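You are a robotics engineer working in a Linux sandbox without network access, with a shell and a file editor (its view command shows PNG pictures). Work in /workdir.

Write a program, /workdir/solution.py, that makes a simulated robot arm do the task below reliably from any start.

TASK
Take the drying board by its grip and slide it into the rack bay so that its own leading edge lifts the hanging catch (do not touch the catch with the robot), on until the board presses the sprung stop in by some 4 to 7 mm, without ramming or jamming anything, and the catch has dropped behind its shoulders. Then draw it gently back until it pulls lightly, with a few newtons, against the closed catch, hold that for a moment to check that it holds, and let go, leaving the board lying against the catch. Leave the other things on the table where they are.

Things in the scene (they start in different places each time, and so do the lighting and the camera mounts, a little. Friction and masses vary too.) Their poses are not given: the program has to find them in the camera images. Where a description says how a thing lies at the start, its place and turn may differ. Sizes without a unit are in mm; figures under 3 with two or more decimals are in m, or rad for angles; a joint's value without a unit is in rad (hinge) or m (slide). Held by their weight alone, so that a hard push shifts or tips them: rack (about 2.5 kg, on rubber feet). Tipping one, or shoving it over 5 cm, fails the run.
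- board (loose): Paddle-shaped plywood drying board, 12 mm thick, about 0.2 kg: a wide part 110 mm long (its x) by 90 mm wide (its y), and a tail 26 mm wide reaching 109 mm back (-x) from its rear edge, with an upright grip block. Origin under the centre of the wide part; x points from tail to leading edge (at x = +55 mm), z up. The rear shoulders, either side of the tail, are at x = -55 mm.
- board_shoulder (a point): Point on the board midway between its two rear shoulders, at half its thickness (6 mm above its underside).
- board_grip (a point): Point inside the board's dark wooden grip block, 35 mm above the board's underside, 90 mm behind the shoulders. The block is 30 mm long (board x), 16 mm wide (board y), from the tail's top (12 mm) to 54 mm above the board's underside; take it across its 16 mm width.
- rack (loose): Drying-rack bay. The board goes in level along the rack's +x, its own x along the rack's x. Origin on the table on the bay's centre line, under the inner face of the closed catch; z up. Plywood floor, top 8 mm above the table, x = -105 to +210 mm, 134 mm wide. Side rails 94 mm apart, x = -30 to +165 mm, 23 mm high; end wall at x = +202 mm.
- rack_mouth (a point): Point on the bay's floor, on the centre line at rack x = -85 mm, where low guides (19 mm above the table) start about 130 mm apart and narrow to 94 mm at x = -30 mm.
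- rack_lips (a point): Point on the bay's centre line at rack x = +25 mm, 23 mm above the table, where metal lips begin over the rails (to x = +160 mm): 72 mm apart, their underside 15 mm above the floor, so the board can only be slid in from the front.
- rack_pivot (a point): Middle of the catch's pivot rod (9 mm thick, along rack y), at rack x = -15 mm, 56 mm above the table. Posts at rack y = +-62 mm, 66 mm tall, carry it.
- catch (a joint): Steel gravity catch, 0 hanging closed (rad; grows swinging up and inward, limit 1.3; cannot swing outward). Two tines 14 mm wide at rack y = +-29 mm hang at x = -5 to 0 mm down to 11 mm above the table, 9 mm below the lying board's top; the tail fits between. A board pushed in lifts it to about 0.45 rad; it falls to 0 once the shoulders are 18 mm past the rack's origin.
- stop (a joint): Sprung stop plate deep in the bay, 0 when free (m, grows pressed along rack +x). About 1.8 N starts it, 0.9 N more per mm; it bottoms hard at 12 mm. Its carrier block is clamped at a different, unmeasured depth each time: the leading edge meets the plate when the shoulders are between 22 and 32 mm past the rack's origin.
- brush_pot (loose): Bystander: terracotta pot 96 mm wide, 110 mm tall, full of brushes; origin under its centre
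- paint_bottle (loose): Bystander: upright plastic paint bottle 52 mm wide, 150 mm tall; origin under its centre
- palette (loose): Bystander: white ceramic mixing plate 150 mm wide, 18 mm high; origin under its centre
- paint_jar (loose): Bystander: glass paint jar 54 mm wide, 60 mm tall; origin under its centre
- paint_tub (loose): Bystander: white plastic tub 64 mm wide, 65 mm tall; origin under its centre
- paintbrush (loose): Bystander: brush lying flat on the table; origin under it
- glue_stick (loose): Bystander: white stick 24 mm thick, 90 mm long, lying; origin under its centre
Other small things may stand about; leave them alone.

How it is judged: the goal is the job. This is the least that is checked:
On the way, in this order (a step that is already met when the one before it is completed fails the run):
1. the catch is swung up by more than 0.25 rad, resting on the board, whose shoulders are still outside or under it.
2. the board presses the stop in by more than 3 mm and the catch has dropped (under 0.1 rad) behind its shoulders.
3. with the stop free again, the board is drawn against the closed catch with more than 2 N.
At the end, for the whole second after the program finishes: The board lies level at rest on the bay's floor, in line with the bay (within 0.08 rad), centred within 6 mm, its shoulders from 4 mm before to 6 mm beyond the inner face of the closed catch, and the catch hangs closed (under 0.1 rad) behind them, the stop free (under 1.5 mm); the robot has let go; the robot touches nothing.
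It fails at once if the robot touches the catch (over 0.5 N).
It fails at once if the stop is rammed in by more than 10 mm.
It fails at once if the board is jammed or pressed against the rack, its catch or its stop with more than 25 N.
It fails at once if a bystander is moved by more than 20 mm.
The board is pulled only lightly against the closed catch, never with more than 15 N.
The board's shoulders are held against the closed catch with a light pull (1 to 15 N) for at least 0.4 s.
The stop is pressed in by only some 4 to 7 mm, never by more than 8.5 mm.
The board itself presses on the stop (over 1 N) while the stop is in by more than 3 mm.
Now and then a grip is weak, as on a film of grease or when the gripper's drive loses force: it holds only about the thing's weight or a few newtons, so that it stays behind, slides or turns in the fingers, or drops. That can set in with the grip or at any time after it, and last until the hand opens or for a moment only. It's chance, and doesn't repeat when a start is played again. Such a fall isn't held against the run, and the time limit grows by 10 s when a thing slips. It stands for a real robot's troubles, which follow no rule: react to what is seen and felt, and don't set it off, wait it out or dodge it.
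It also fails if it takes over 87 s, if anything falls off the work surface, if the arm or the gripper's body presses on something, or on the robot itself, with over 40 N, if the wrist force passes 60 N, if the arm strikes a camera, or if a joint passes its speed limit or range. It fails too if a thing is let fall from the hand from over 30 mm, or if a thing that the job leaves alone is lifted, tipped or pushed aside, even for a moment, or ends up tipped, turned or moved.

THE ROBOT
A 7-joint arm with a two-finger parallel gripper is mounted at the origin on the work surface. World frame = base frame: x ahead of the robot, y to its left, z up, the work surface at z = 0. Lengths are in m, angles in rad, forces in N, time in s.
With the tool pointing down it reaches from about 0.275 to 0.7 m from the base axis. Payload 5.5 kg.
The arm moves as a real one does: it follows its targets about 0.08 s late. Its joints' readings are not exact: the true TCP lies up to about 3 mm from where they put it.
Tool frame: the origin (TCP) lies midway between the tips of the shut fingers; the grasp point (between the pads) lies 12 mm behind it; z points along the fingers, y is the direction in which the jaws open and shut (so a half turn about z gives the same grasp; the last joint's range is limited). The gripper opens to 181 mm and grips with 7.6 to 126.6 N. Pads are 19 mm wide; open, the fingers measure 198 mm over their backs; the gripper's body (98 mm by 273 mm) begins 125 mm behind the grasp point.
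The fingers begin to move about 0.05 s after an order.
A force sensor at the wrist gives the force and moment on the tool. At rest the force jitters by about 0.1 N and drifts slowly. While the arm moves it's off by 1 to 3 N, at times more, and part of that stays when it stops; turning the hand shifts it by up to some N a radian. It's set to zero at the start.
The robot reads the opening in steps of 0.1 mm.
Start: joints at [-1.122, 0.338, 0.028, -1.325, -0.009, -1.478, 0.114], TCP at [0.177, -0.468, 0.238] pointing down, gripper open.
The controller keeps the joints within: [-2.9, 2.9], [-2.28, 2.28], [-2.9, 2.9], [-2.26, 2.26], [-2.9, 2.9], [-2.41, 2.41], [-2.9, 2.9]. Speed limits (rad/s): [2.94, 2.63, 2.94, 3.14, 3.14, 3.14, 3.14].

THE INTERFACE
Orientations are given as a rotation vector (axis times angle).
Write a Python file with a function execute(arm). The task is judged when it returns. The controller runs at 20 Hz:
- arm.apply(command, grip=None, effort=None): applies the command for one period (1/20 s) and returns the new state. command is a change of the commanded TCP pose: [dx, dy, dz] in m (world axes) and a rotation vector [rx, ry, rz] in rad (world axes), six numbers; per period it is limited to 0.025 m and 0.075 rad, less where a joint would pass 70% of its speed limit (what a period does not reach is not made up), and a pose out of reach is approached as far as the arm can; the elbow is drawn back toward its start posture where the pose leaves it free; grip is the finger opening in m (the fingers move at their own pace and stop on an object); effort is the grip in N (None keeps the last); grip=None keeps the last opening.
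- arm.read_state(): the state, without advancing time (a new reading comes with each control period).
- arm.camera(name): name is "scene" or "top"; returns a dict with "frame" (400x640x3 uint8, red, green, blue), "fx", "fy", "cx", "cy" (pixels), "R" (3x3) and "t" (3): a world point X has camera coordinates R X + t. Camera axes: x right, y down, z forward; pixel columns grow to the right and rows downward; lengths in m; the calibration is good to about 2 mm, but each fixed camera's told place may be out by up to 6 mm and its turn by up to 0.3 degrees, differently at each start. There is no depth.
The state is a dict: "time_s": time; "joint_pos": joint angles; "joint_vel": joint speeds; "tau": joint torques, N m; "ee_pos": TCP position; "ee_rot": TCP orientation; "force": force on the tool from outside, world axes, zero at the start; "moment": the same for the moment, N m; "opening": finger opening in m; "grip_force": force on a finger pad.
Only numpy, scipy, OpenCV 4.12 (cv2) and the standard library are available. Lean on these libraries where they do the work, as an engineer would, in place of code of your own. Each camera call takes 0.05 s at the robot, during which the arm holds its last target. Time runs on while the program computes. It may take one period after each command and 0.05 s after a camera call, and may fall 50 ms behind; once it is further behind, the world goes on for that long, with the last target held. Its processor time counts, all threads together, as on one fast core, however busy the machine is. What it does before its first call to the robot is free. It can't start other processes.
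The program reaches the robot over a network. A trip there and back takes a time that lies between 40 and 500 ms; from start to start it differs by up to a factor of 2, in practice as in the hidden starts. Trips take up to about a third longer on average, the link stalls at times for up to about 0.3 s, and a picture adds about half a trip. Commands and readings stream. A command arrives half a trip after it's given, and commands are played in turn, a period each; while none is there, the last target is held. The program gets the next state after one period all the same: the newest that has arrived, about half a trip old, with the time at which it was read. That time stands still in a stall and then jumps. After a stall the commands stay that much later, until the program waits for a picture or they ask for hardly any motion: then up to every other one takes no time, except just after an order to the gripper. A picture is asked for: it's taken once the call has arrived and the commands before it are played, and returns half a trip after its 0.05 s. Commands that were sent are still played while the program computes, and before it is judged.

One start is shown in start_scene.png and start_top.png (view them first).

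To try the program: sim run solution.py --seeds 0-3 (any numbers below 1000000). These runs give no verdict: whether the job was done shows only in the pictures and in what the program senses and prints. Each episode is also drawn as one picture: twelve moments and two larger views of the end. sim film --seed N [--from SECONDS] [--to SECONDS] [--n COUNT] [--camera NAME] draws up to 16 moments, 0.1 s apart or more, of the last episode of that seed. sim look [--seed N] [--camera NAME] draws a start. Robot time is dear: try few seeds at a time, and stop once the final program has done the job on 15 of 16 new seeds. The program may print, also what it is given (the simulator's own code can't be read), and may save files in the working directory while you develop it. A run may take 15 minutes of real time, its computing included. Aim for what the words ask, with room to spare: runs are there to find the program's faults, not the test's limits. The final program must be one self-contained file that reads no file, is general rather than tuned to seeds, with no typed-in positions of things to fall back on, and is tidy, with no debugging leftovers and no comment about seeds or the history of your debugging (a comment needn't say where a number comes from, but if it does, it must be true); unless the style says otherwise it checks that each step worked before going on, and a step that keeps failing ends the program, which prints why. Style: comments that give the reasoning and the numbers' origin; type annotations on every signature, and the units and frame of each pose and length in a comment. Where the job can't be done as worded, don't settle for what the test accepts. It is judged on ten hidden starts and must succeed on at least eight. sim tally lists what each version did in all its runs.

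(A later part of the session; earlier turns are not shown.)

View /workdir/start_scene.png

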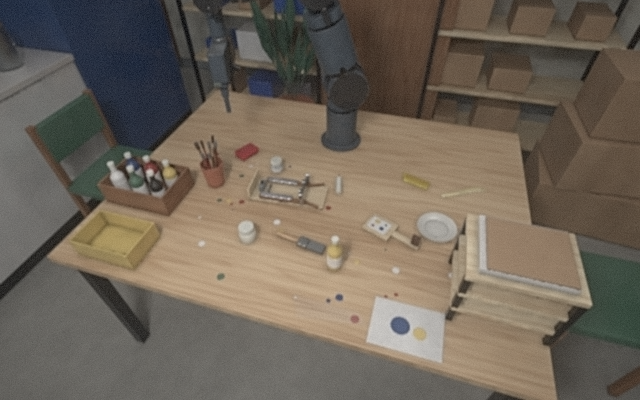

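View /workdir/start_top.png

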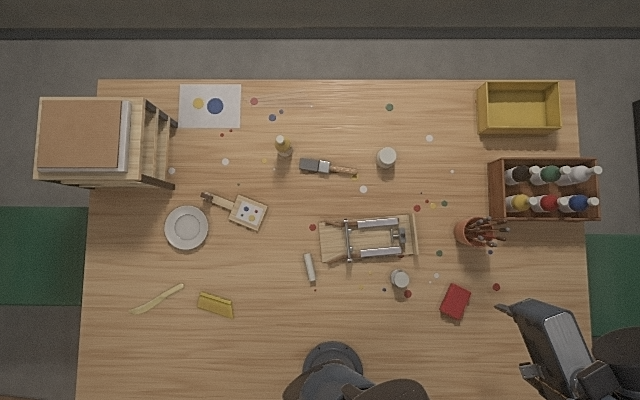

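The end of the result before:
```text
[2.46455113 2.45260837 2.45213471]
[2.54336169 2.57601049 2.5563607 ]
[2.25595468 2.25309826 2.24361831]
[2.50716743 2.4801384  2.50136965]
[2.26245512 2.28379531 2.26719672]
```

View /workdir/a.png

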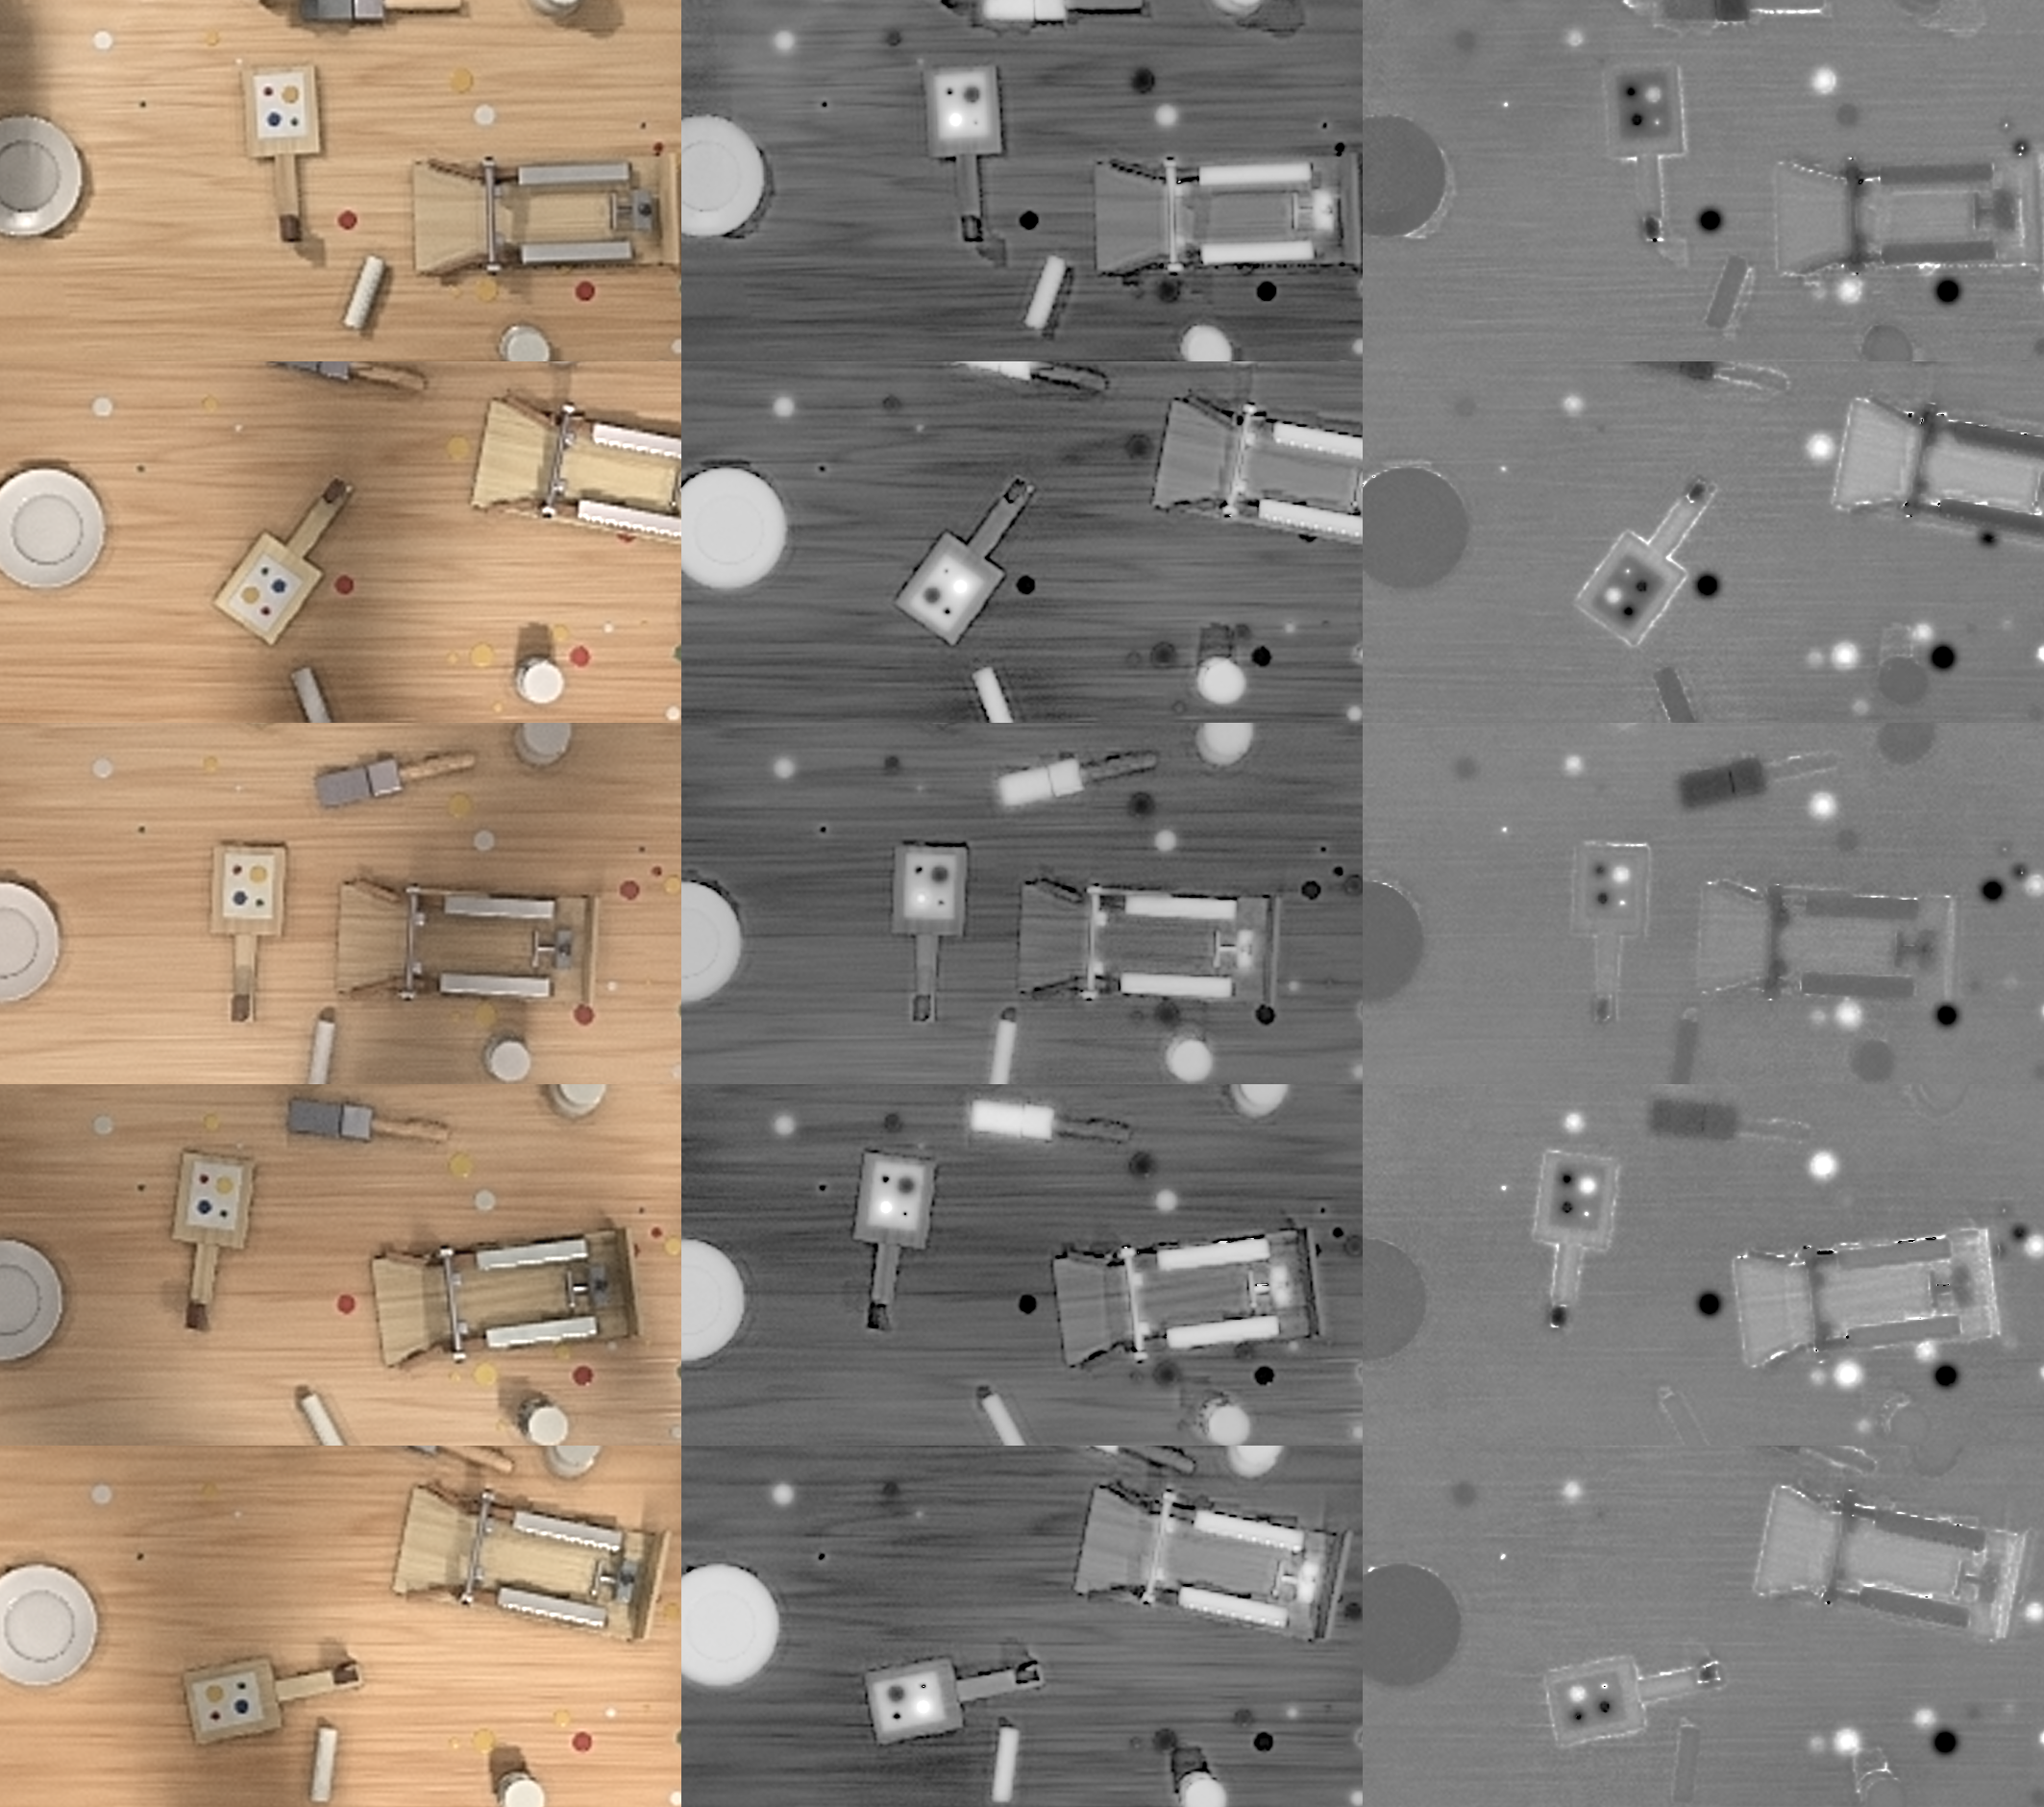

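```bash
cd /workdir; cat > p1.py <<'E'
import pickle,cv2,numpy as np,glob,time
from scipy.optimize import minimize
def load(k,n='top'):
    d=pickle.load(open('data/g%02d.pkl'%k,'rb'))
    c=d[n][0]; c['img']=np.mean([c['frame'] for c in d[n]],0).astype('f4'); 
    im=c['img']; Y=cv2.GaussianBlur(im.mean(2),(0,0),1.3)+5
    c['g']=(im[...,2]-im[...,0])/Y; c['h']=(2*im[...,1]-im[...,0]-im[...,2])/Y
    return c
def samp(c,img,pose,z,xs,ys):
    X,Y=np.meshgrid(xs,ys); co,si=np.cos(pose[2]),np.sin(pose[2])
    P=np.stack([pose[0]+co*X-si*Y,pose[1]+si*X+co*Y,np.full_like(X,z)],-1)@c['R'].T+c['t']
    return cv2.remap(img,(c['fx']*P[...,0]/P[...,2]+c['cx']).astype('f4'),(c['fy']*P[...,1]/P[...,2]+c['cy']).astype('f4'),cv2.INTER_CUBIC,borderMode=cv2.BORDER_REPLICATE)
def box(X,Y,x0,x1,y0,y1,s=.003):
    f=lambda d:1/(1+np.exp(-np.clip(1.7*d/s,-30,30)))
    return f(X-x0)*f(x1-X)*f(Y-y0)*f(y1-Y)
def dot(X,Y,x,y,r,s=.003): return 1/(1+np.exp(np.clip(1.7*(np.hypot(X-x,Y-y)-r)/s,-30,30)))
def rackT(X,Y): return box(X,abs(Y),.025,.16,.036,.056)+.6*box(X,Y,-.02,-.01,-.066,.066)
def boardT(X,Y): return box(X,Y,-.036,.04,-.031,.031)+.3*box(X,Y,-.055,.055,-.045,.045)+.6*dot(X,Y,-.012,.012,.009)-1.3*dot(X,Y,.017,-.01,.011)-1.3*dot(X,Y,.02,.016,.005)
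def coarse(c,T,z,xr,yr,step):
    res=.004; xs=np.arange(*xr,res); ys=np.arange(*yr,res); X,Y=np.meshgrid(xs,ys); t=T(X,Y).astype('f4')
    a=np.arange(-.5,.5,res); best=(-1,)
    for yaw in np.arange(-np.pi,np.pi,step):
        im=samp(c,c['g'],(.5,0,yaw),z,a,a)
        _,v,_,l=cv2.minMaxLoc(cv2.matchTemplate(im,t,cv2.TM_CCOEFF_NORMED))
        if v>best[0]:
            x,y=a[l[0]]-xs[0],a[l[1]]-ys[0]
            best=(v,np.array([.5+np.cos(yaw)*x-np.sin(yaw)*y,np.sin(yaw)*x+np.cos(yaw)*y,yaw]))
    xs=np.arange(*xr,.002); ys=np.arange(*yr,.002); X,Y=np.meshgrid(xs,ys); t=T(X,Y).ravel()
    f=lambda p:-np.corrcoef(samp(c,c['g'],best[1]+p*[.001,.001,.01],z,xs,ys).ravel(),t)[0,1]
    r=minimize(f,np.zeros(3),method='Nelder-Mead',options=dict(initial_simplex=np.vstack([np.zeros(3),np.eye(3)*2]),xatol=.02))
    return -r.fun,best[1]+r.x*[.001,.001,.01]
if __name__=='__main__':
    R=[];B=[];out=[]
    for k in range(12):
        c=load(k); t=time.time()
        vr,r=coarse(c,rackT,.025,(-.05,.18),(-.075,.075),.07); vb,b=coarse(c,boardT,.012,(-.065,.065),(-.055,.055),.15)
        print(k,round(vr,2),r.round(3),round(vb,2),b.round(3),time.time()-t, (-c['R'].T@c['t']).round(3)); out.append((r,b))
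        R.append(samp(c,c['img'],r,.025,np.arange(-.12,.23,.00025),np.arange(.08,-.08,-.00025)))
        B.append(samp(c,c['img'],b,.012,np.arange(-.2,.15,.00025),np.arange(.06,-.06,-.00025)))
    pickle.dump(out,open('poses.pkl','wb'))
    cv2.imwrite('a.png',np.clip(np.vstack([np.mean(R,0),np.mean(B,0)])[...,::-1]*1.3,0,255).astype('u1'))
E
python3 p1.py
```

View /workdir/a.png

```text
0 0.77 [ 0.593 -0.141 -1.37 ] 0.96 [ 0.581  0.194 -1.658] 1.4648017883300781 [0.454 0.037 1.222]
1 0.77 [ 0.641 -0.067 -1.546] 0.95 [0.359 0.283 2.812] 1.6934828758239746 [0.471 0.026 1.201]
2 0.79 [ 0.481 -0.124 -1.536] 0.97 [0.615 0.148 0.06 ] 1.5316426753997803 [0.478 0.037 1.228]
3 0.75 [ 0.499 -0.19  -1.397] 0.95 [ 0.512  0.147 -2.868] 1.4383018016815186 [0.465 0.053 1.228]
4 0.81 [ 0.627 -0.073 -1.672] 0.96 [0.503 0.161 2.952] 1.5425076484680176 [0.464 0.048 1.213]
5 0.77 [ 0.617 -0.206 -1.76 ] 0.96 [0.465 0.168 2.504] 1.426978349685669 [0.455 0.023 1.226]
6 0.83 [ 0.476 -0.028 -1.619] 0.96 [ 0.544  0.19  -0.063] 1.5305335521697998 [0.491 0.022 1.216]
7 0.77 [ 0.585 -0.193 -1.393] 0.96 [ 0.583  0.081 -1.834] 1.4250223636627197 [0.451 0.027 1.206]
8 0.8 [ 0.478 -0.079 -1.45 ] 0.97 [ 0.609  0.233 -0.136] 1.3887884616851807 [0.486 0.045 1.218]
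9 0.74 [ 0.631 -0.154 -1.453] 0.96 [0.648 0.202 1.363] 1.399641990661621 [0.464 0.036 1.227]
10 0.74 [ 0.614 -0.107 -1.78 ] 0.95 [0.433 0.213 1.762] 2.0437817573547363 [0.461 0.028 1.233]
11 0.8 [ 0.584 -0.149 -1.729] 0.95 [ 0.431  0.157 -1.567] 1.6081767082214355 [0.491 0.027 1.233]
```

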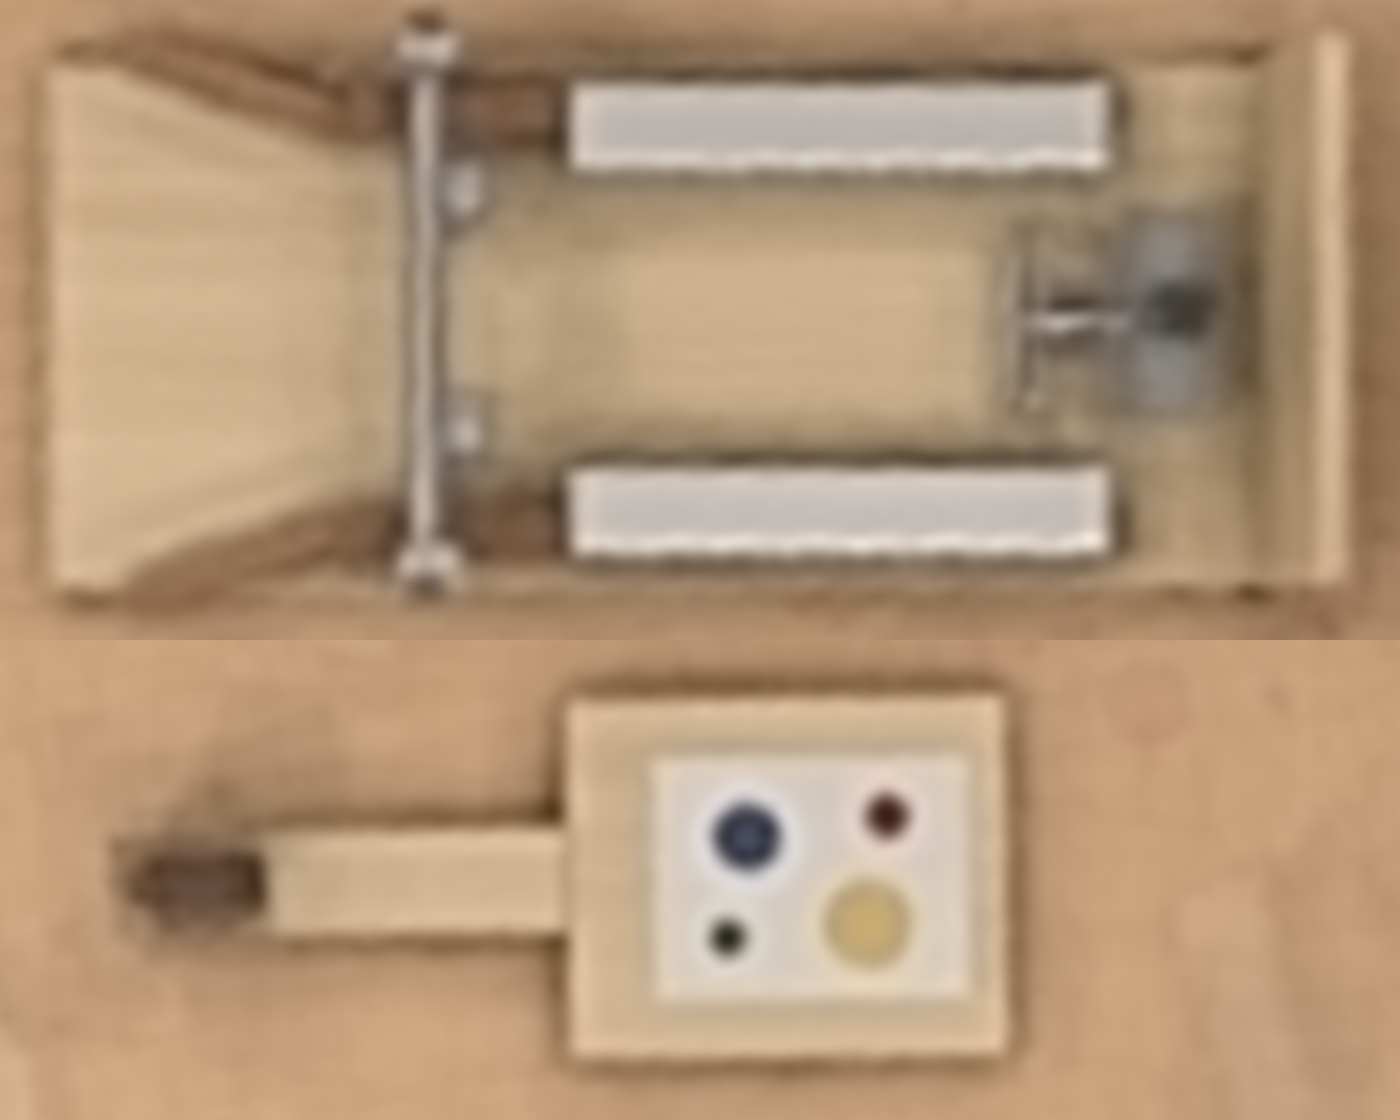

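```bash
cd /workdir; cat > vis.py <<'E'
from typing import Callable, NamedTuple
import cv2
import numpy as np
from scipy.optimize import least_squares
from scipy.special import erf

Array = np.ndarray

def rot2(yaw):
    return np.array([[np.cos(yaw), -np.sin(yaw)], [np.sin(yaw), np.cos(yaw)]])
def to_world(pose, xy): return np.asarray(xy) @ rot2(pose[2]).T + pose[:2]
def to_local(pose, xy): return (np.asarray(xy) - pose[:2]) @ rot2(pose[2])

class View:
    def __init__(self, shots):
        s=shots[0]
        self.K=np.array([[s['fx'],0,s['cx']],[0,s['fy'],s['cy']],[0,0,1.]]); self.R=s['R']; self.t=s['t']
        rgb=np.mean([s['frame'] for s in shots],0,dtype=np.float32)
        self.rgb=rgb
        r,g,b=cv2.split(rgb)
        luma=.299*r+.587*g+.114*b
        level=cv2.GaussianBlur(luma,(0,0),1.3)+5
        self.luma=cv2.GaussianBlur(luma,(0,0),.7)
        self.blue=(b-r)/level; self.green=(2*g-r-b)/level
    def H(self,pose,z):
        c,s=np.cos(pose[2]),np.sin(pose[2])
        return self.K@np.column_stack([self.R@[c,s,0],self.R@[-s,c,0],self.R@[pose[0],pose[1],z]+self.t])
    def rectify(self,img,pose,z,corner,size,res):
        grid=np.array([[res,0,corner[0]],[0,res,corner[1]],[0,0,1]])
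        return cv2.warpPerspective(img,self.H(pose,z)@grid,size,flags=cv2.INTER_LINEAR|cv2.WARP_INVERSE_MAP,borderMode=cv2.BORDER_REPLICATE)
    def pixels(self,pose,z,rect):
        x0,x1,y0,y1=rect
        q=cv2.perspectiveTransform(np.array([[[x0,y0],[x1,y0],[x1,y1],[x0,y1]]]),self.H(pose,z))[0]
        m=np.zeros(self.luma.shape,np.uint8); cv2.fillConvexPoly(m,np.round(q).astype(np.int32),1)
        return np.nonzero(m)
    def back(self,px,pose,z):
        p=np.column_stack([px[1],px[0]]).astype(float)
        return cv2.perspectiveTransform(p[None],np.linalg.inv(self.H(pose,z)))[0].T

def edge(d,s): return .5+.5*erf(d/(1.414*s))
def box(x,y,x0,x1,y0,y1,s): return (edge(x-x0,s)-edge(x-x1,s))*(edge(y-y0,s)-edge(y-y1,s))
def disc(x,y,cx,cy,r,s): return edge(r-np.hypot(x-cx,y-cy),s)
def unexplained(cols,v):
    A=np.column_stack(cols); r=v-A@np.linalg.lstsq(A,v,rcond=None)[0]
    return r/(np.std(v)*np.sqrt(len(v))+1e-9)
PAPER=[-.034,.046,-.030,.030]
DOTS=[[-.010,.010,.009],[.025,.015,.0055],[-.015,-.015,.0045],[.020,-.012,.011]]
def board_res(v,px,pose,z,PAPER=PAPER,DOTS=DOTS,S=(.0025,.005)):
    x,y=v.back(px,pose,z); out=[]
    for img,s in ((v.luma,S[0]),(v.blue,S[1])):
        cols=[np.ones_like(x),x,y,box(x,y,*PAPER,s)]+[disc(x,y,*d,s) for d in DOTS]
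        out.append(unexplained(cols,img[px]))
    return np.concatenate(out)
def fit(res,pose):
    r=least_squares(res,pose,x_scale=[.001,.001,.01],diff_step=None,max_nfev=12,xtol=1e-6)
    return r.x,np.sum(r.fun**2)
def fit_board(v,pose,z):
    for _ in range(2):
        px=v.pixels(pose,z,(-.046,.050,-.039,.039))
        pose,c=fit(lambda p:board_res(v,px,p,z),pose)
    return pose,1-c/2
def rack_res(v,px,pose,img,s,w=(.036,.059),zl=.026):
    x,y=v.back(px,pose,zl); xr,yr=v.back(px,pose,.056)
    cols=[np.ones_like(x),x,y,box(x,y,.025,.16,w[0],w[1],s),box(x,-y,.025,.16,w[0],w[1],s),box(xr,yr,-.0195,-.0105,-.066,.066,s),box(x,y,-.105,.21,-.047,.047,s)]
    return unexplained(cols,img[px])
def fit_rack(v,pose,ch='blue',s=.004):
    for _ in range(2):
        a=v.pixels(pose,.026,(-.035,.172,.024,.070)); b=v.pixels(pose,.026,(-.035,.172,-.070,-.024)); 
        px=(np.r_[a[0],b[0]],np.r_[a[1],b[1]])
        pose,c=fit(lambda p:rack_res(v,px,p,getattr(v,ch),s),pose)
    return pose,1-c
E
cat > t1.py <<'E'
from vis import *
import pickle,time
np.set_printoptions(precision=2,suppress=True,linewidth=150)
P=pickle.load(open('poses.pkl','rb'))
def dd(a,b): return np.r_[to_local(a,b[:2])*1000,np.degrees(b[2]-a[2])]
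Vs=[];out=[]
for k in range(12):
    d=pickle.load(open('data/g%02d.pkl'%k,'rb')); v=View(d['top']); r,b=P[k]
    t=time.time(); b1,q=fit_board(v,b,.012); t1=time.time()-t
    r1,qr=fit_rack(v,r); t2=time.time()-t; r2,q2=fit_rack(v,r1,'luma',.0025)
    v1=View(d['top'][:1]); vs=View(d['scene'])
    bs,qs=fit_board(vs,b1,.012)
    print(k,dd(b,b1),round(q,2),dd(b1,fit_board(v1,b1,.012)[0]),'| sc',dd(b1,bs),round(qs,2),'| rack',dd(r,r1),round(qr,2),dd(r1,r2),round(q2,2),round(t1,3),round(t2,3))
    Vs.append((v,b1,v.pixels(b1,.012,(-.046,.050,-.039,.039)))); out.append((r1,b1))
pickle.dump(out,open('poses2.pkl','wb'))
f=lambda p:np.concatenate([board_res(v,px,b,.012,p[:4],p[4:16].reshape(4,3),p[16:]) for v,b,px in Vs])
print(least_squares(f,np.r_[PAPER,np.ravel(DOTS),.0025,.005],x_scale=.001).x*1000)
R=[v.rectify(v.rgb,o[0],.026,(-.12,-.08),(1400,640),.00025) for (v,_,_),o in zip(Vs,out)]
B=[v.rectify(v.rgb,o[1],.012,(-.2,-.06),(1400,480),.00025) for (v,_,_),o in zip(Vs,out)]
cv2.imwrite('a.png',np.clip(np.vstack([np.mean(R,0),np.mean(B,0)])[...,::-1]*1.3,0,255).astype('u1'))
m=np.mean(B,0).mean(2)
gx=np.gradient(m[100:180].mean(0)); print('x edges',(np.argmax(gx[540:620])+540)*.25-200,(np.argmin(gx[990:1060])+990)*.25-200)
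gy=np.gradient(m[:,620:980].mean(1)); print('y',np.argmax(gy[30:90])*.25+7.5-60,np.argmin(gy[390:450])*.25+97.5-60)
gy=np.gradient(m[:,330:540].mean(1)); print('tail',np.argmax(gy[150:240])*.25+37.5-60,np.argmin(gy[240:330])*.25)
E
python3 t1.py
```

```text
0 [-3.07  1.    0.53] 0.96 [-0.    0.01  0.02] | sc [ 6.78  9.46 -0.  ] 0.92 | rack [-2.13 -0.17 -0.12] 0.88 [-1.03 -0.55 -0.42] 0.55 0.074 0.166
1 [-2.99  1.45  0.33] 0.96 [-0.01 -0.    0.  ] | sc [-10.82  -4.23  17.71] 0.78 | rack [-0.44 -0.83  0.31] 0.88 [-1.02 -0.47 -0.34] 0.62 0.073 0.148
2 [-3.19  0.79  0.37] 0.96 [-0.01  0.01 -0.03] | sc [1.41 2.65 0.48] 0.93 | rack [-0.76 -0.66  0.25] 0.9 [-1.19  1.27  0.01] 0.45 0.085 0.167
3 [-3.22  1.57  1.66] 0.96 [ 0.   -0.02 -0.03] | sc [ 3.24 -7.05 -0.52] 0.93 | rack [-3.11 -0.02  0.07] 0.88 [-1.61  0.6   0.45] 0.36 0.063 0.144
4 [-3.68  0.77  0.85] 0.95 [-0.01  0.02  0.02] | sc [1.82 5.25 0.47] 0.93 | rack [-1.62 -0.57  0.22] 0.91 [-1.45 -0.01 -0.76] 0.38 0.064 0.143
5 [-3.32  0.1   0.68] 0.96 [-0.02  0.02 -0.01] | sc [ 4.01  2.95 -0.9 ] 0.8 | rack [-1.62 -0.19  0.04] 0.88 [-1.56 -2.23  0.24] 0.66 0.063 0.131
6 [-2.92  0.45  0.84] 0.96 [-0.   -0.   -0.01] | sc [ 4.87  1.65 -0.62] 0.89 | rack [-0.09  0.53 -0.23] 0.91 [-0.46  0.11 -0.61] 0.7 0.058 0.147
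7 [-3.21  0.05  0.41] 0.95 [ 0.   -0.   -0.01] | sc [-3.26 -6.62 -0.35] 0.93 | rack [-2.67 -0.75  0.32] 0.89 [-1.68  2.29  0.39] 0.42 0.051 0.129
8 [-3.41  0.68  0.44] 0.96 [ 0.04 -0.02  0.03] | sc [6.57 1.37 0.15] 0.92 | rack [-1.9   0.03 -0.03] 0.87 [-0.33 -1.23  0.11] 0.75 0.073 0.155
9 [-3.47  0.05  0.2 ] 0.96 [-0.    0.01  0.02] | sc [0.14 9.81 0.49] 0.91 | rack [-3.22 -0.58  0.11] 0.89 [-1.61 -0.52 -0.61] 0.52 0.058 0.151
10 [-2.68  0.79  0.63] 0.96 [-0.   -0.01 -0.02] | sc [-4.82 -0.51  0.67] 0.87 | rack [-0.42 -0.28  0.11] 0.86 [-0.95 -2.27  0.34] 0.53 0.047 0.116
11 [-2.94  1.75 -0.31] 0.95 [-0.02 -0.02 -0.02] | sc [-5.6   3.38  0.46] 0.87 | rack [-2.06 -0.39  0.1 ] 0.91 [-1.02 -1.17  0.02] 0.72 0.074 0.151
[-33.37  45.15 -30.54  30.17 -10.01  10.06   7.85  25.02  15.04   5.09 -15.03 -15.05   4.27  19.99 -11.94  10.63   2.24   5.34]
x edges -54.75 54.75
y -44.75 44.75
tail -12.75 12.75
```

```bash
cd /workdir; cat > t2.py <<'E'
from vis import *
import pickle,time
P=pickle.load(open('poses2.pkl','rb'))
ims=[]
for k in range(12):
    d=pickle.load(open('data/g%02d.pkl'%k,'rb')); v=View(d['top']); r,b=P[k]
    im=np.clip(v.rectify(v.rgb,r,.026,(-.04,-.075),(640,375),.0004)[...,::-1]*1.3,0,255).astype('u1').copy()
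    f=lambda x,y:(int(round((x+.04)/.0004)),int(round((y+.075)/.0004)))
    for s in (1,-1): cv2.rectangle(im,f(.025,s*.036),f(.16,s*.059),(0,0,255),1)
    for x in (.132,.142): cv2.line(im,f(x,-.033),f(x,-.027),(0,255,0),1)
    ims.append(im)
cv2.imwrite('a.png',np.vstack([np.hstack(ims[i:i+3]) for i in range(0,12,3)]))
E
python3 t2.py
```

View /workdir/a.png

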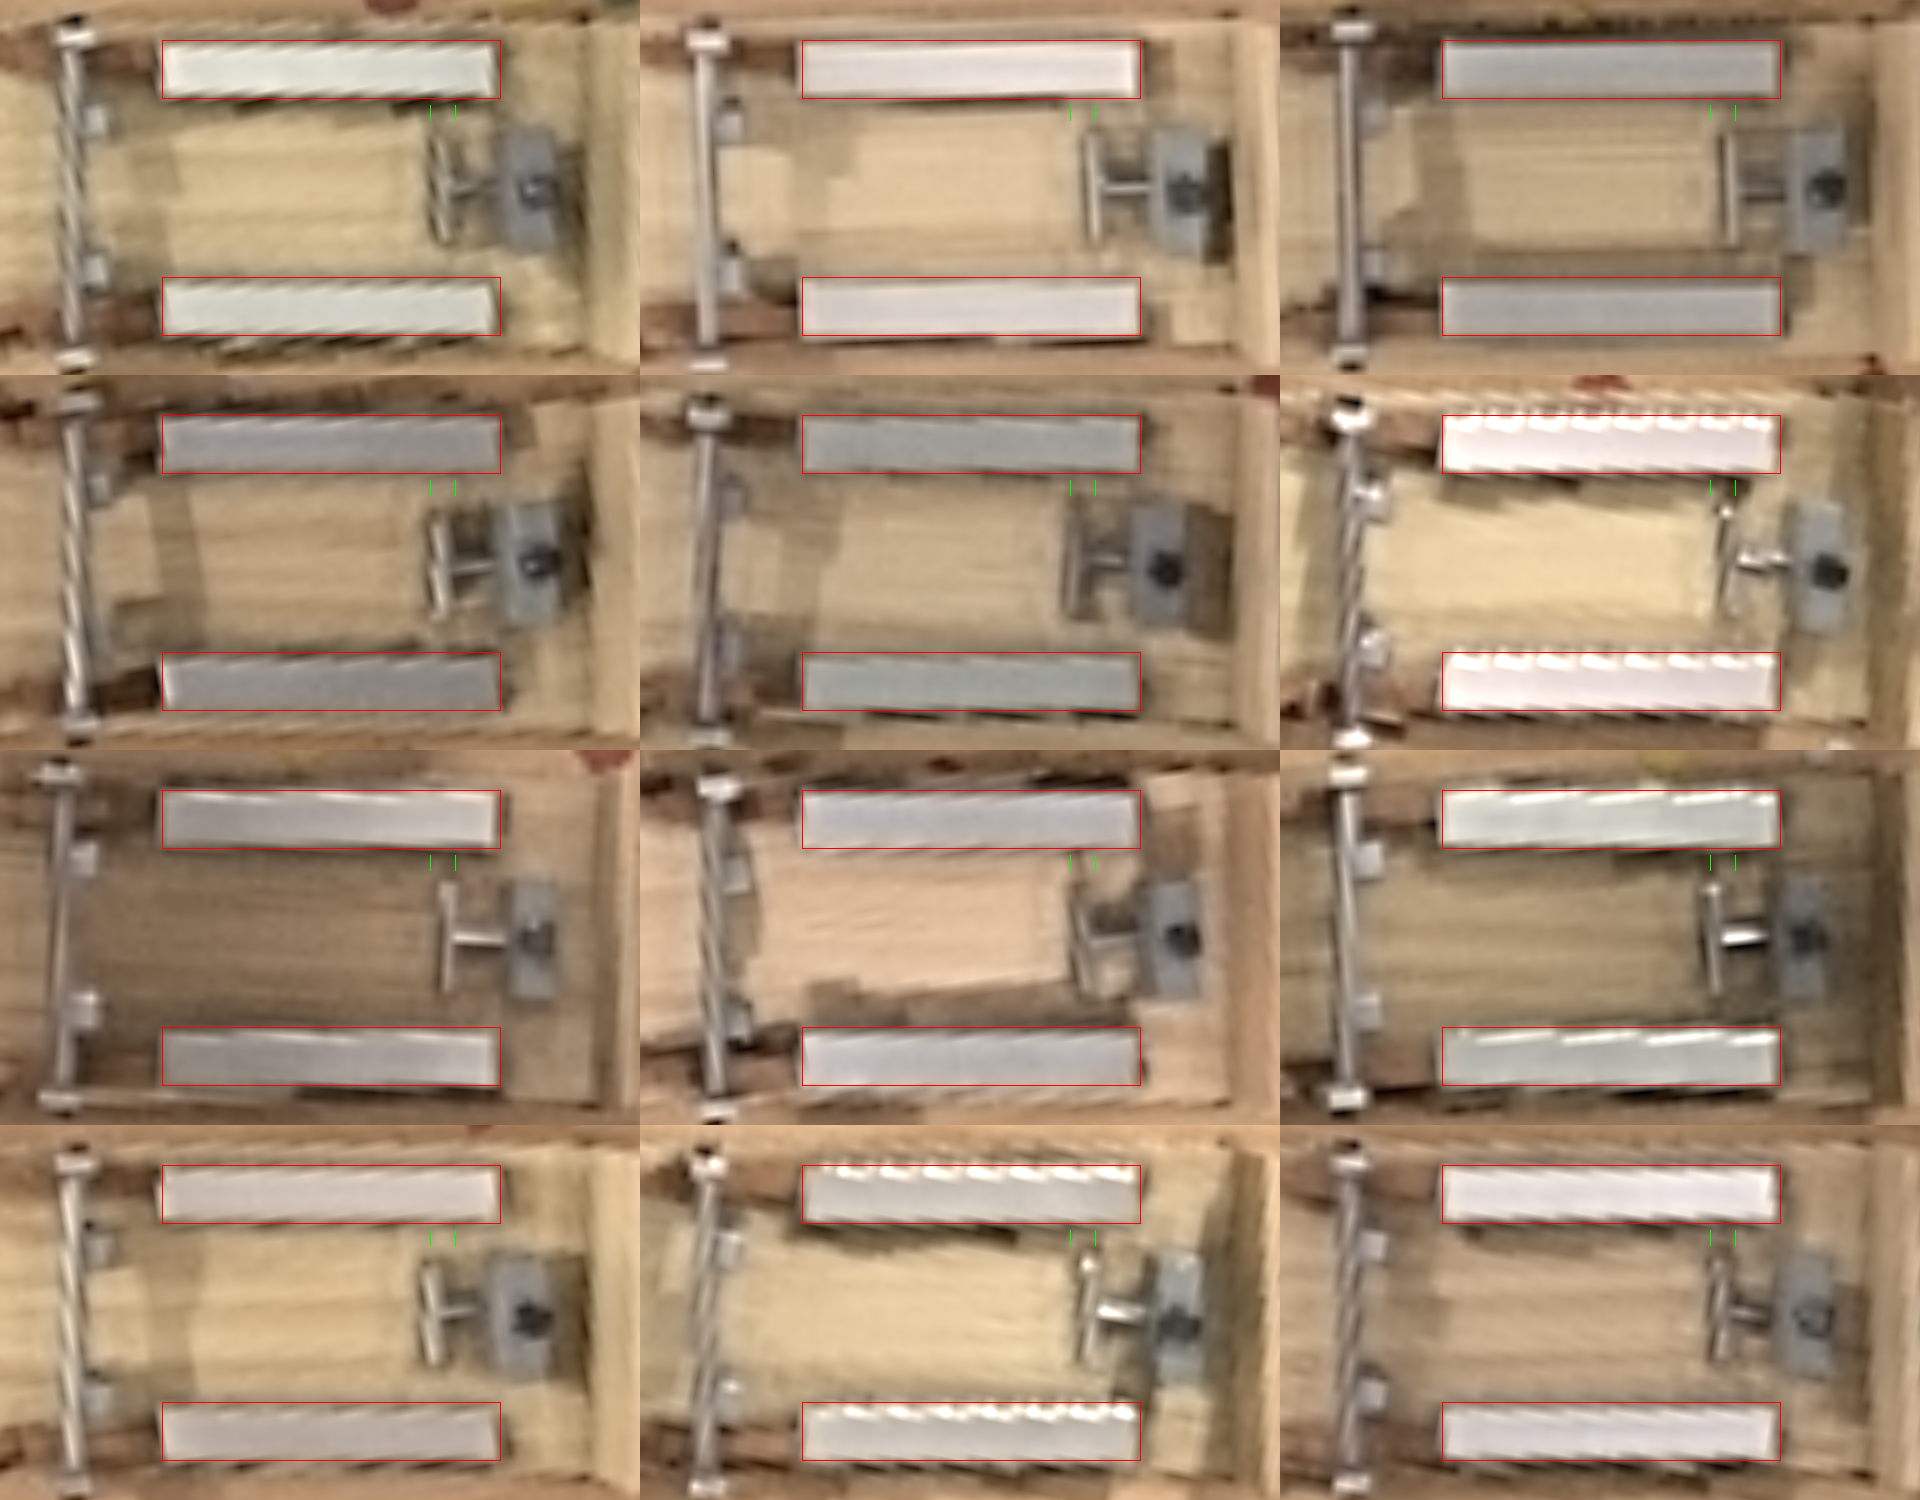

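```bash
cd /workdir; mkdir -p logs; cat vis.py > exp.py; cat >> exp.py <<'E'
import pickle,os
from scipy.spatial.transform import Rotation as Rot
np.set_printoptions(precision=4,suppress=True,linewidth=150)
def wrap(a): return (a+np.pi)%(2*np.pi)-np.pi
def search(v,T,z,rect,step):
    res=.005; xs=np.arange(rect[0],rect[1],res); ys=np.arange(rect[2],rect[3],res); t=T(*np.meshgrid(xs,ys)).astype('f4'); best=(-1,)
    for yaw in np.arange(-np.pi,np.pi,step):
        fr=np.array([.5,0,yaw]); im=v.rectify(v.blue,fr,z,(-.55,-.55),(220,220),res)
        _,q,_,l=cv2.minMaxLoc(cv2.matchTemplate(im,t,cv2.TM_CCOEFF_NORMED))
        if q>best[0]: best=(q,np.r_[to_world(fr,np.array(l)*res-.55-[xs[0],ys[0]]),yaw])
    return best[1]
def rackT(x,y): return box(x,abs(y),.025,.16,.036,.059,.004)+.6*box(x,y,-.02,-.01,-.066,.066,.004)
def boardT(x,y): return box(x,y,*PAPER,.005)+.3*box(x,y,-.055,.055,-.045,.045,.005)+sum(w*disc(x,y,*d,.005) for w,d in zip((.6,-1.3,0,-1.3),DOTS))
def toolR(yaw): return Rot.from_euler('z',yaw)*Rot.from_euler('x',np.pi)
def execute(arm):
    L={'s':[],'pic':[],'mark':[]}
    try: run(arm,L)
    finally: pickle.dump(L,open('logs/e%02d.pkl'%len(os.listdir('logs')),'wb'))
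def run(arm,L):
    s=arm.read_state(); R=Rot.from_rotvec(s['ee_rot']); m=R.as_matrix()
    cur=np.r_[s['ee_pos'],np.arctan2(m[1,0],m[0,0])]
    def step(p,**k):
        nonlocal cur,s
        d=p-cur; s=arm.apply([*d[:3],0,0,d[3]],**k); cur=p.copy(); L['s'].append((cur.copy(),s)); return s
    def mark(n): L['mark'].append((n,len(L['s']))); print(n,s['time_s'],'err',s['ee_pos']-cur[:3],(toolR(cur[3])*Rot.from_rotvec(s['ee_rot']).inv()).as_rotvec(),'F',s['force'],s['moment'],s['opening'],s['grip_force'],s['joint_pos'][6])
    def wait(n):
        for _ in range(n): step(cur)
    def go(p,T):
        a=cur.copy(); n=int(T*20)
        for i in range(1,n+1): u=i/n; step(a+(p-a)*(.5-.5*np.cos(np.pi*u)))
    def look():
        a=arm.camera('top'); b=arm.camera('scene'); L['pic'].append((len(L['s']),a,b)); return View([a])
    v=look()
    rack,q=fit_rack(v,search(v,rackT,.026,(-.05,.18,-.075,.075),.08)); b,qb=fit_board(v,search(v,boardT,.012,(-.065,.065,-.055,.055),.15),.012)
    print(rack,q,b,qb); L['rack']=rack; L['b']=b
    s=arm.apply([0,0,0,*(toolR(cur[3])*R.inv()).as_rotvec()],grip=.06,effort=80)
    g=to_world(b,[-.145,0]); turn=wrap(rack[2]-b[2]); az=np.arctan2(g[1],g[0])
    y0=min((b[2]+k*np.pi for k in range(-2,3)),key=lambda y:max(abs(y-az),abs(y+turn-.3)))
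    go(np.r_[.42,-.1,.25,(y0+cur[3])/2],2); go(np.r_[g,.12,y0],2); go(np.r_[g,.023,y0],1.5); wait(10); mark('down'); look()
    step(cur,grip=0.,effort=80); wait(25); mark('grip'); v=look(); print(fit_board(v,b,.012))
    go(cur+[0,0,.03,0],1); wait(12); mark('lift')
    go(np.r_[to_world(rack,[-.265,0]),.053,y0+turn],3); wait(12); mark('stage')
    yaw=rack[2]; ax=np.array([np.cos(yaw),np.sin(yaw),0,0]); ay=np.array([-np.sin(yaw),np.cos(yaw),0,0])
    v=look(); bb,q=fit_board(v,np.r_[to_world(rack,[-.12,0]),yaw],.042); loc=to_local(rack,bb[:2]); print('in hand',loc,wrap(bb[2]-yaw),q)
    go(cur-ax*(loc[0]+.12)-ay*loc[1]+[0,0,-.017,0],1); wait(12); mark('low')
    v=look(); bb,q=fit_board(v,np.r_[to_world(rack,[-.12,0]),yaw],.025); print('in hand',to_local(rack,bb[:2]),wrap(bb[2]-yaw),q)
    m0=s['moment']@ay[:3]
    for i in range(45):
        step(cur+[0,0,-.00015,0])
        if abs(s['moment']@ay[:3]-m0)>.2: break
    zt=s['ee_pos'][2]; mark('touch'); print(zt); wait(10); go(np.r_[cur[:2],zt+.0012,cur[3]],.4); wait(10); mark('up')
    x=-.175; f0=s['force']
    while x<.012:
        step(cur+ax*.0015); x+=.0015
        if np.linalg.norm(s['force']-f0)>8: mark('jam'); return
    wait(15); mark('pre'); v=look(); bb,q=fit_board(v,np.r_[to_world(rack,[x+.055,0]),yaw],.021); print('in hand',x,to_local(rack,bb[:2])-[.055,0],wrap(bb[2]-yaw),q)
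    f0=s['force']
    while x<.04:
        step(cur+ax*.0002); x+=.0002
        if (s['force']-f0)@ax[:3]<-5.5: break
    wait(20); mark('press'); print(x); look()
    while x>.008: step(cur-ax*.0006); x-=.0006
    wait(15); mark('back'); f0=s['force']
    while x>-.005:
        step(cur-ax*.0001); x-=.0001
        if (s['force']-f0)@ax[:3]>3: break
    wait(20); mark('pull'); print(x); look()
    go(cur+ax*.0005,.5); wait(10); step(cur,grip=.04); wait(15); mark('open'); go(cur+[0,0,.1,0],1.5); look()
E
sim run exp.py --seeds 0
```

```text
seed 0: ran (47.46 s, 0.12 s of it while the program computed)
  peaks (forces smoothed over 0.04 s; joint_speed as a share of its limit): {'wrist_N': 10.2, 'joint_speed': 0.32}
  printed:
    [ 0.6405 -0.0666 -1.5402] 0.8826884420918735 [0.3614 0.2806 2.8177] 0.9577675059585861
    down 6.425 err [-0.0024 -0.0017 -0.0008] [ 0.0025 -0.0024 -0.0003] F [-2.4118 -0.5334 -0.3891] [-0.0066  0.0633  0.0093] 0.060048 0.0 0.9406322407384025
    grip 8.025 err [0.001  0.0002 0.0005] [-0.0008  0.003  -0.0002] F [-4.8539 -2.2251  7.4646] [-0.5228  0.932   0.0976] 0.01566 79.16813492774963 0.9112758096552969
    (array([0.3621, 0.2827, 2.8334]), np.float64(0.6396054240876783))
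    lift 9.9167 err [ 0.0006 -0.0001  0.0016] [-0.0006  0.0029  0.0001] F [-2.0947 -0.5675 -2.118 ] [-0.0741 -0.1109  0.014 ] 0.01566 79.12381768226624 0.8908285292430311
    stage 13.525 err [ 0.     -0.0005  0.0005] [-0.0004 -0.     -0.0003] F [-1.8592 -4.4196 -1.9014] [0.0687 0.0841 0.0404] 0.01566 79.12379264831543 -1.0675497836548349
    in hand [-0.1191  0.0065] 0.006590651007469361 0.9307538005565292
    low 15.475 err [-0.0019 -0.001  -0.0008] [ 0.0005 -0.0032 -0.0006] F [-1.6783 -4.5387 -2.0073] [0.072  0.064  0.0462] 0.01566 79.12510514259338 -1.1044611996806264
    in hand [-0.1198 -0.0011] 0.010277746850896108 0.9027837503201785
    touch 18.025 err [ 0.0001 -0.0002  0.0011] [-0.0011  0.0002  0.    ] F [-1.7916 -3.2672  0.8626] [-0.0084  0.0982  0.0178] 0.01566 79.117830991745 -1.1308323706115957
    0.03039549427076575
    up 19.4333 err [ 0.0001 -0.0002  0.    ] [-0.0012 -0.      0.    ] F [-1.4951 -4.2675 -1.3966] [-0.0111  0.0075  0.076 ] 0.01566 79.14038300514221 -1.1393458342114027
    pre 26.4333 err [-0.0001 -0.001   0.0005] [-0.0009 -0.      0.001 ] F [-1.6388 -4.1714 -2.0824] [0.0893 0.0697 0.0507] 0.01566 79.12142872810364 -1.449398442012849
    in hand 0.012500000000000148 [ 0.0133 -0.0005] 0.010722643995944914 0.7531662520295455
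    press 33.5083 err [-0.0003  0.0005  0.0001] [-0.0019 -0.0007 -0.0005] F [-1.5464  4.5277  5.5193] [ 2.3627 -0.0967  0.0977] 0.01566 79.15408730506897 -1.485667074030942
    0.03550000000000004
    back 36.875 err [0.0001 0.0002 0.0004] [-0.001  0.    -0.001] F [-1.9063 -4.5908 -2.0537] [0.0358 0.0664 0.0484] 0.01566 79.12328839302063 -1.4415378677764377
    pull 42.1833 err [-0.     -0.0008  0.0005] [-0.0008 -0.      0.0009] F [  0.044  -10.9498  -3.253 ] [-1.7857 -0.4204 -0.0531] 0.01566 79.09098744392395 -1.428012303037307
    -0.000699999999999986
    open 44.2667 err [ 0.0002 -0.0001  0.0005] [-0.0011  0.0004  0.0007] F [-1.8349 -4.2822  0.1115] [-0.1329  0.0667  0.0432] 0.039959999999999996 0.0 -1.4280598664362605
seed 0 drawn, picture: /workdir/pics/film_13_0.png
1 run
```

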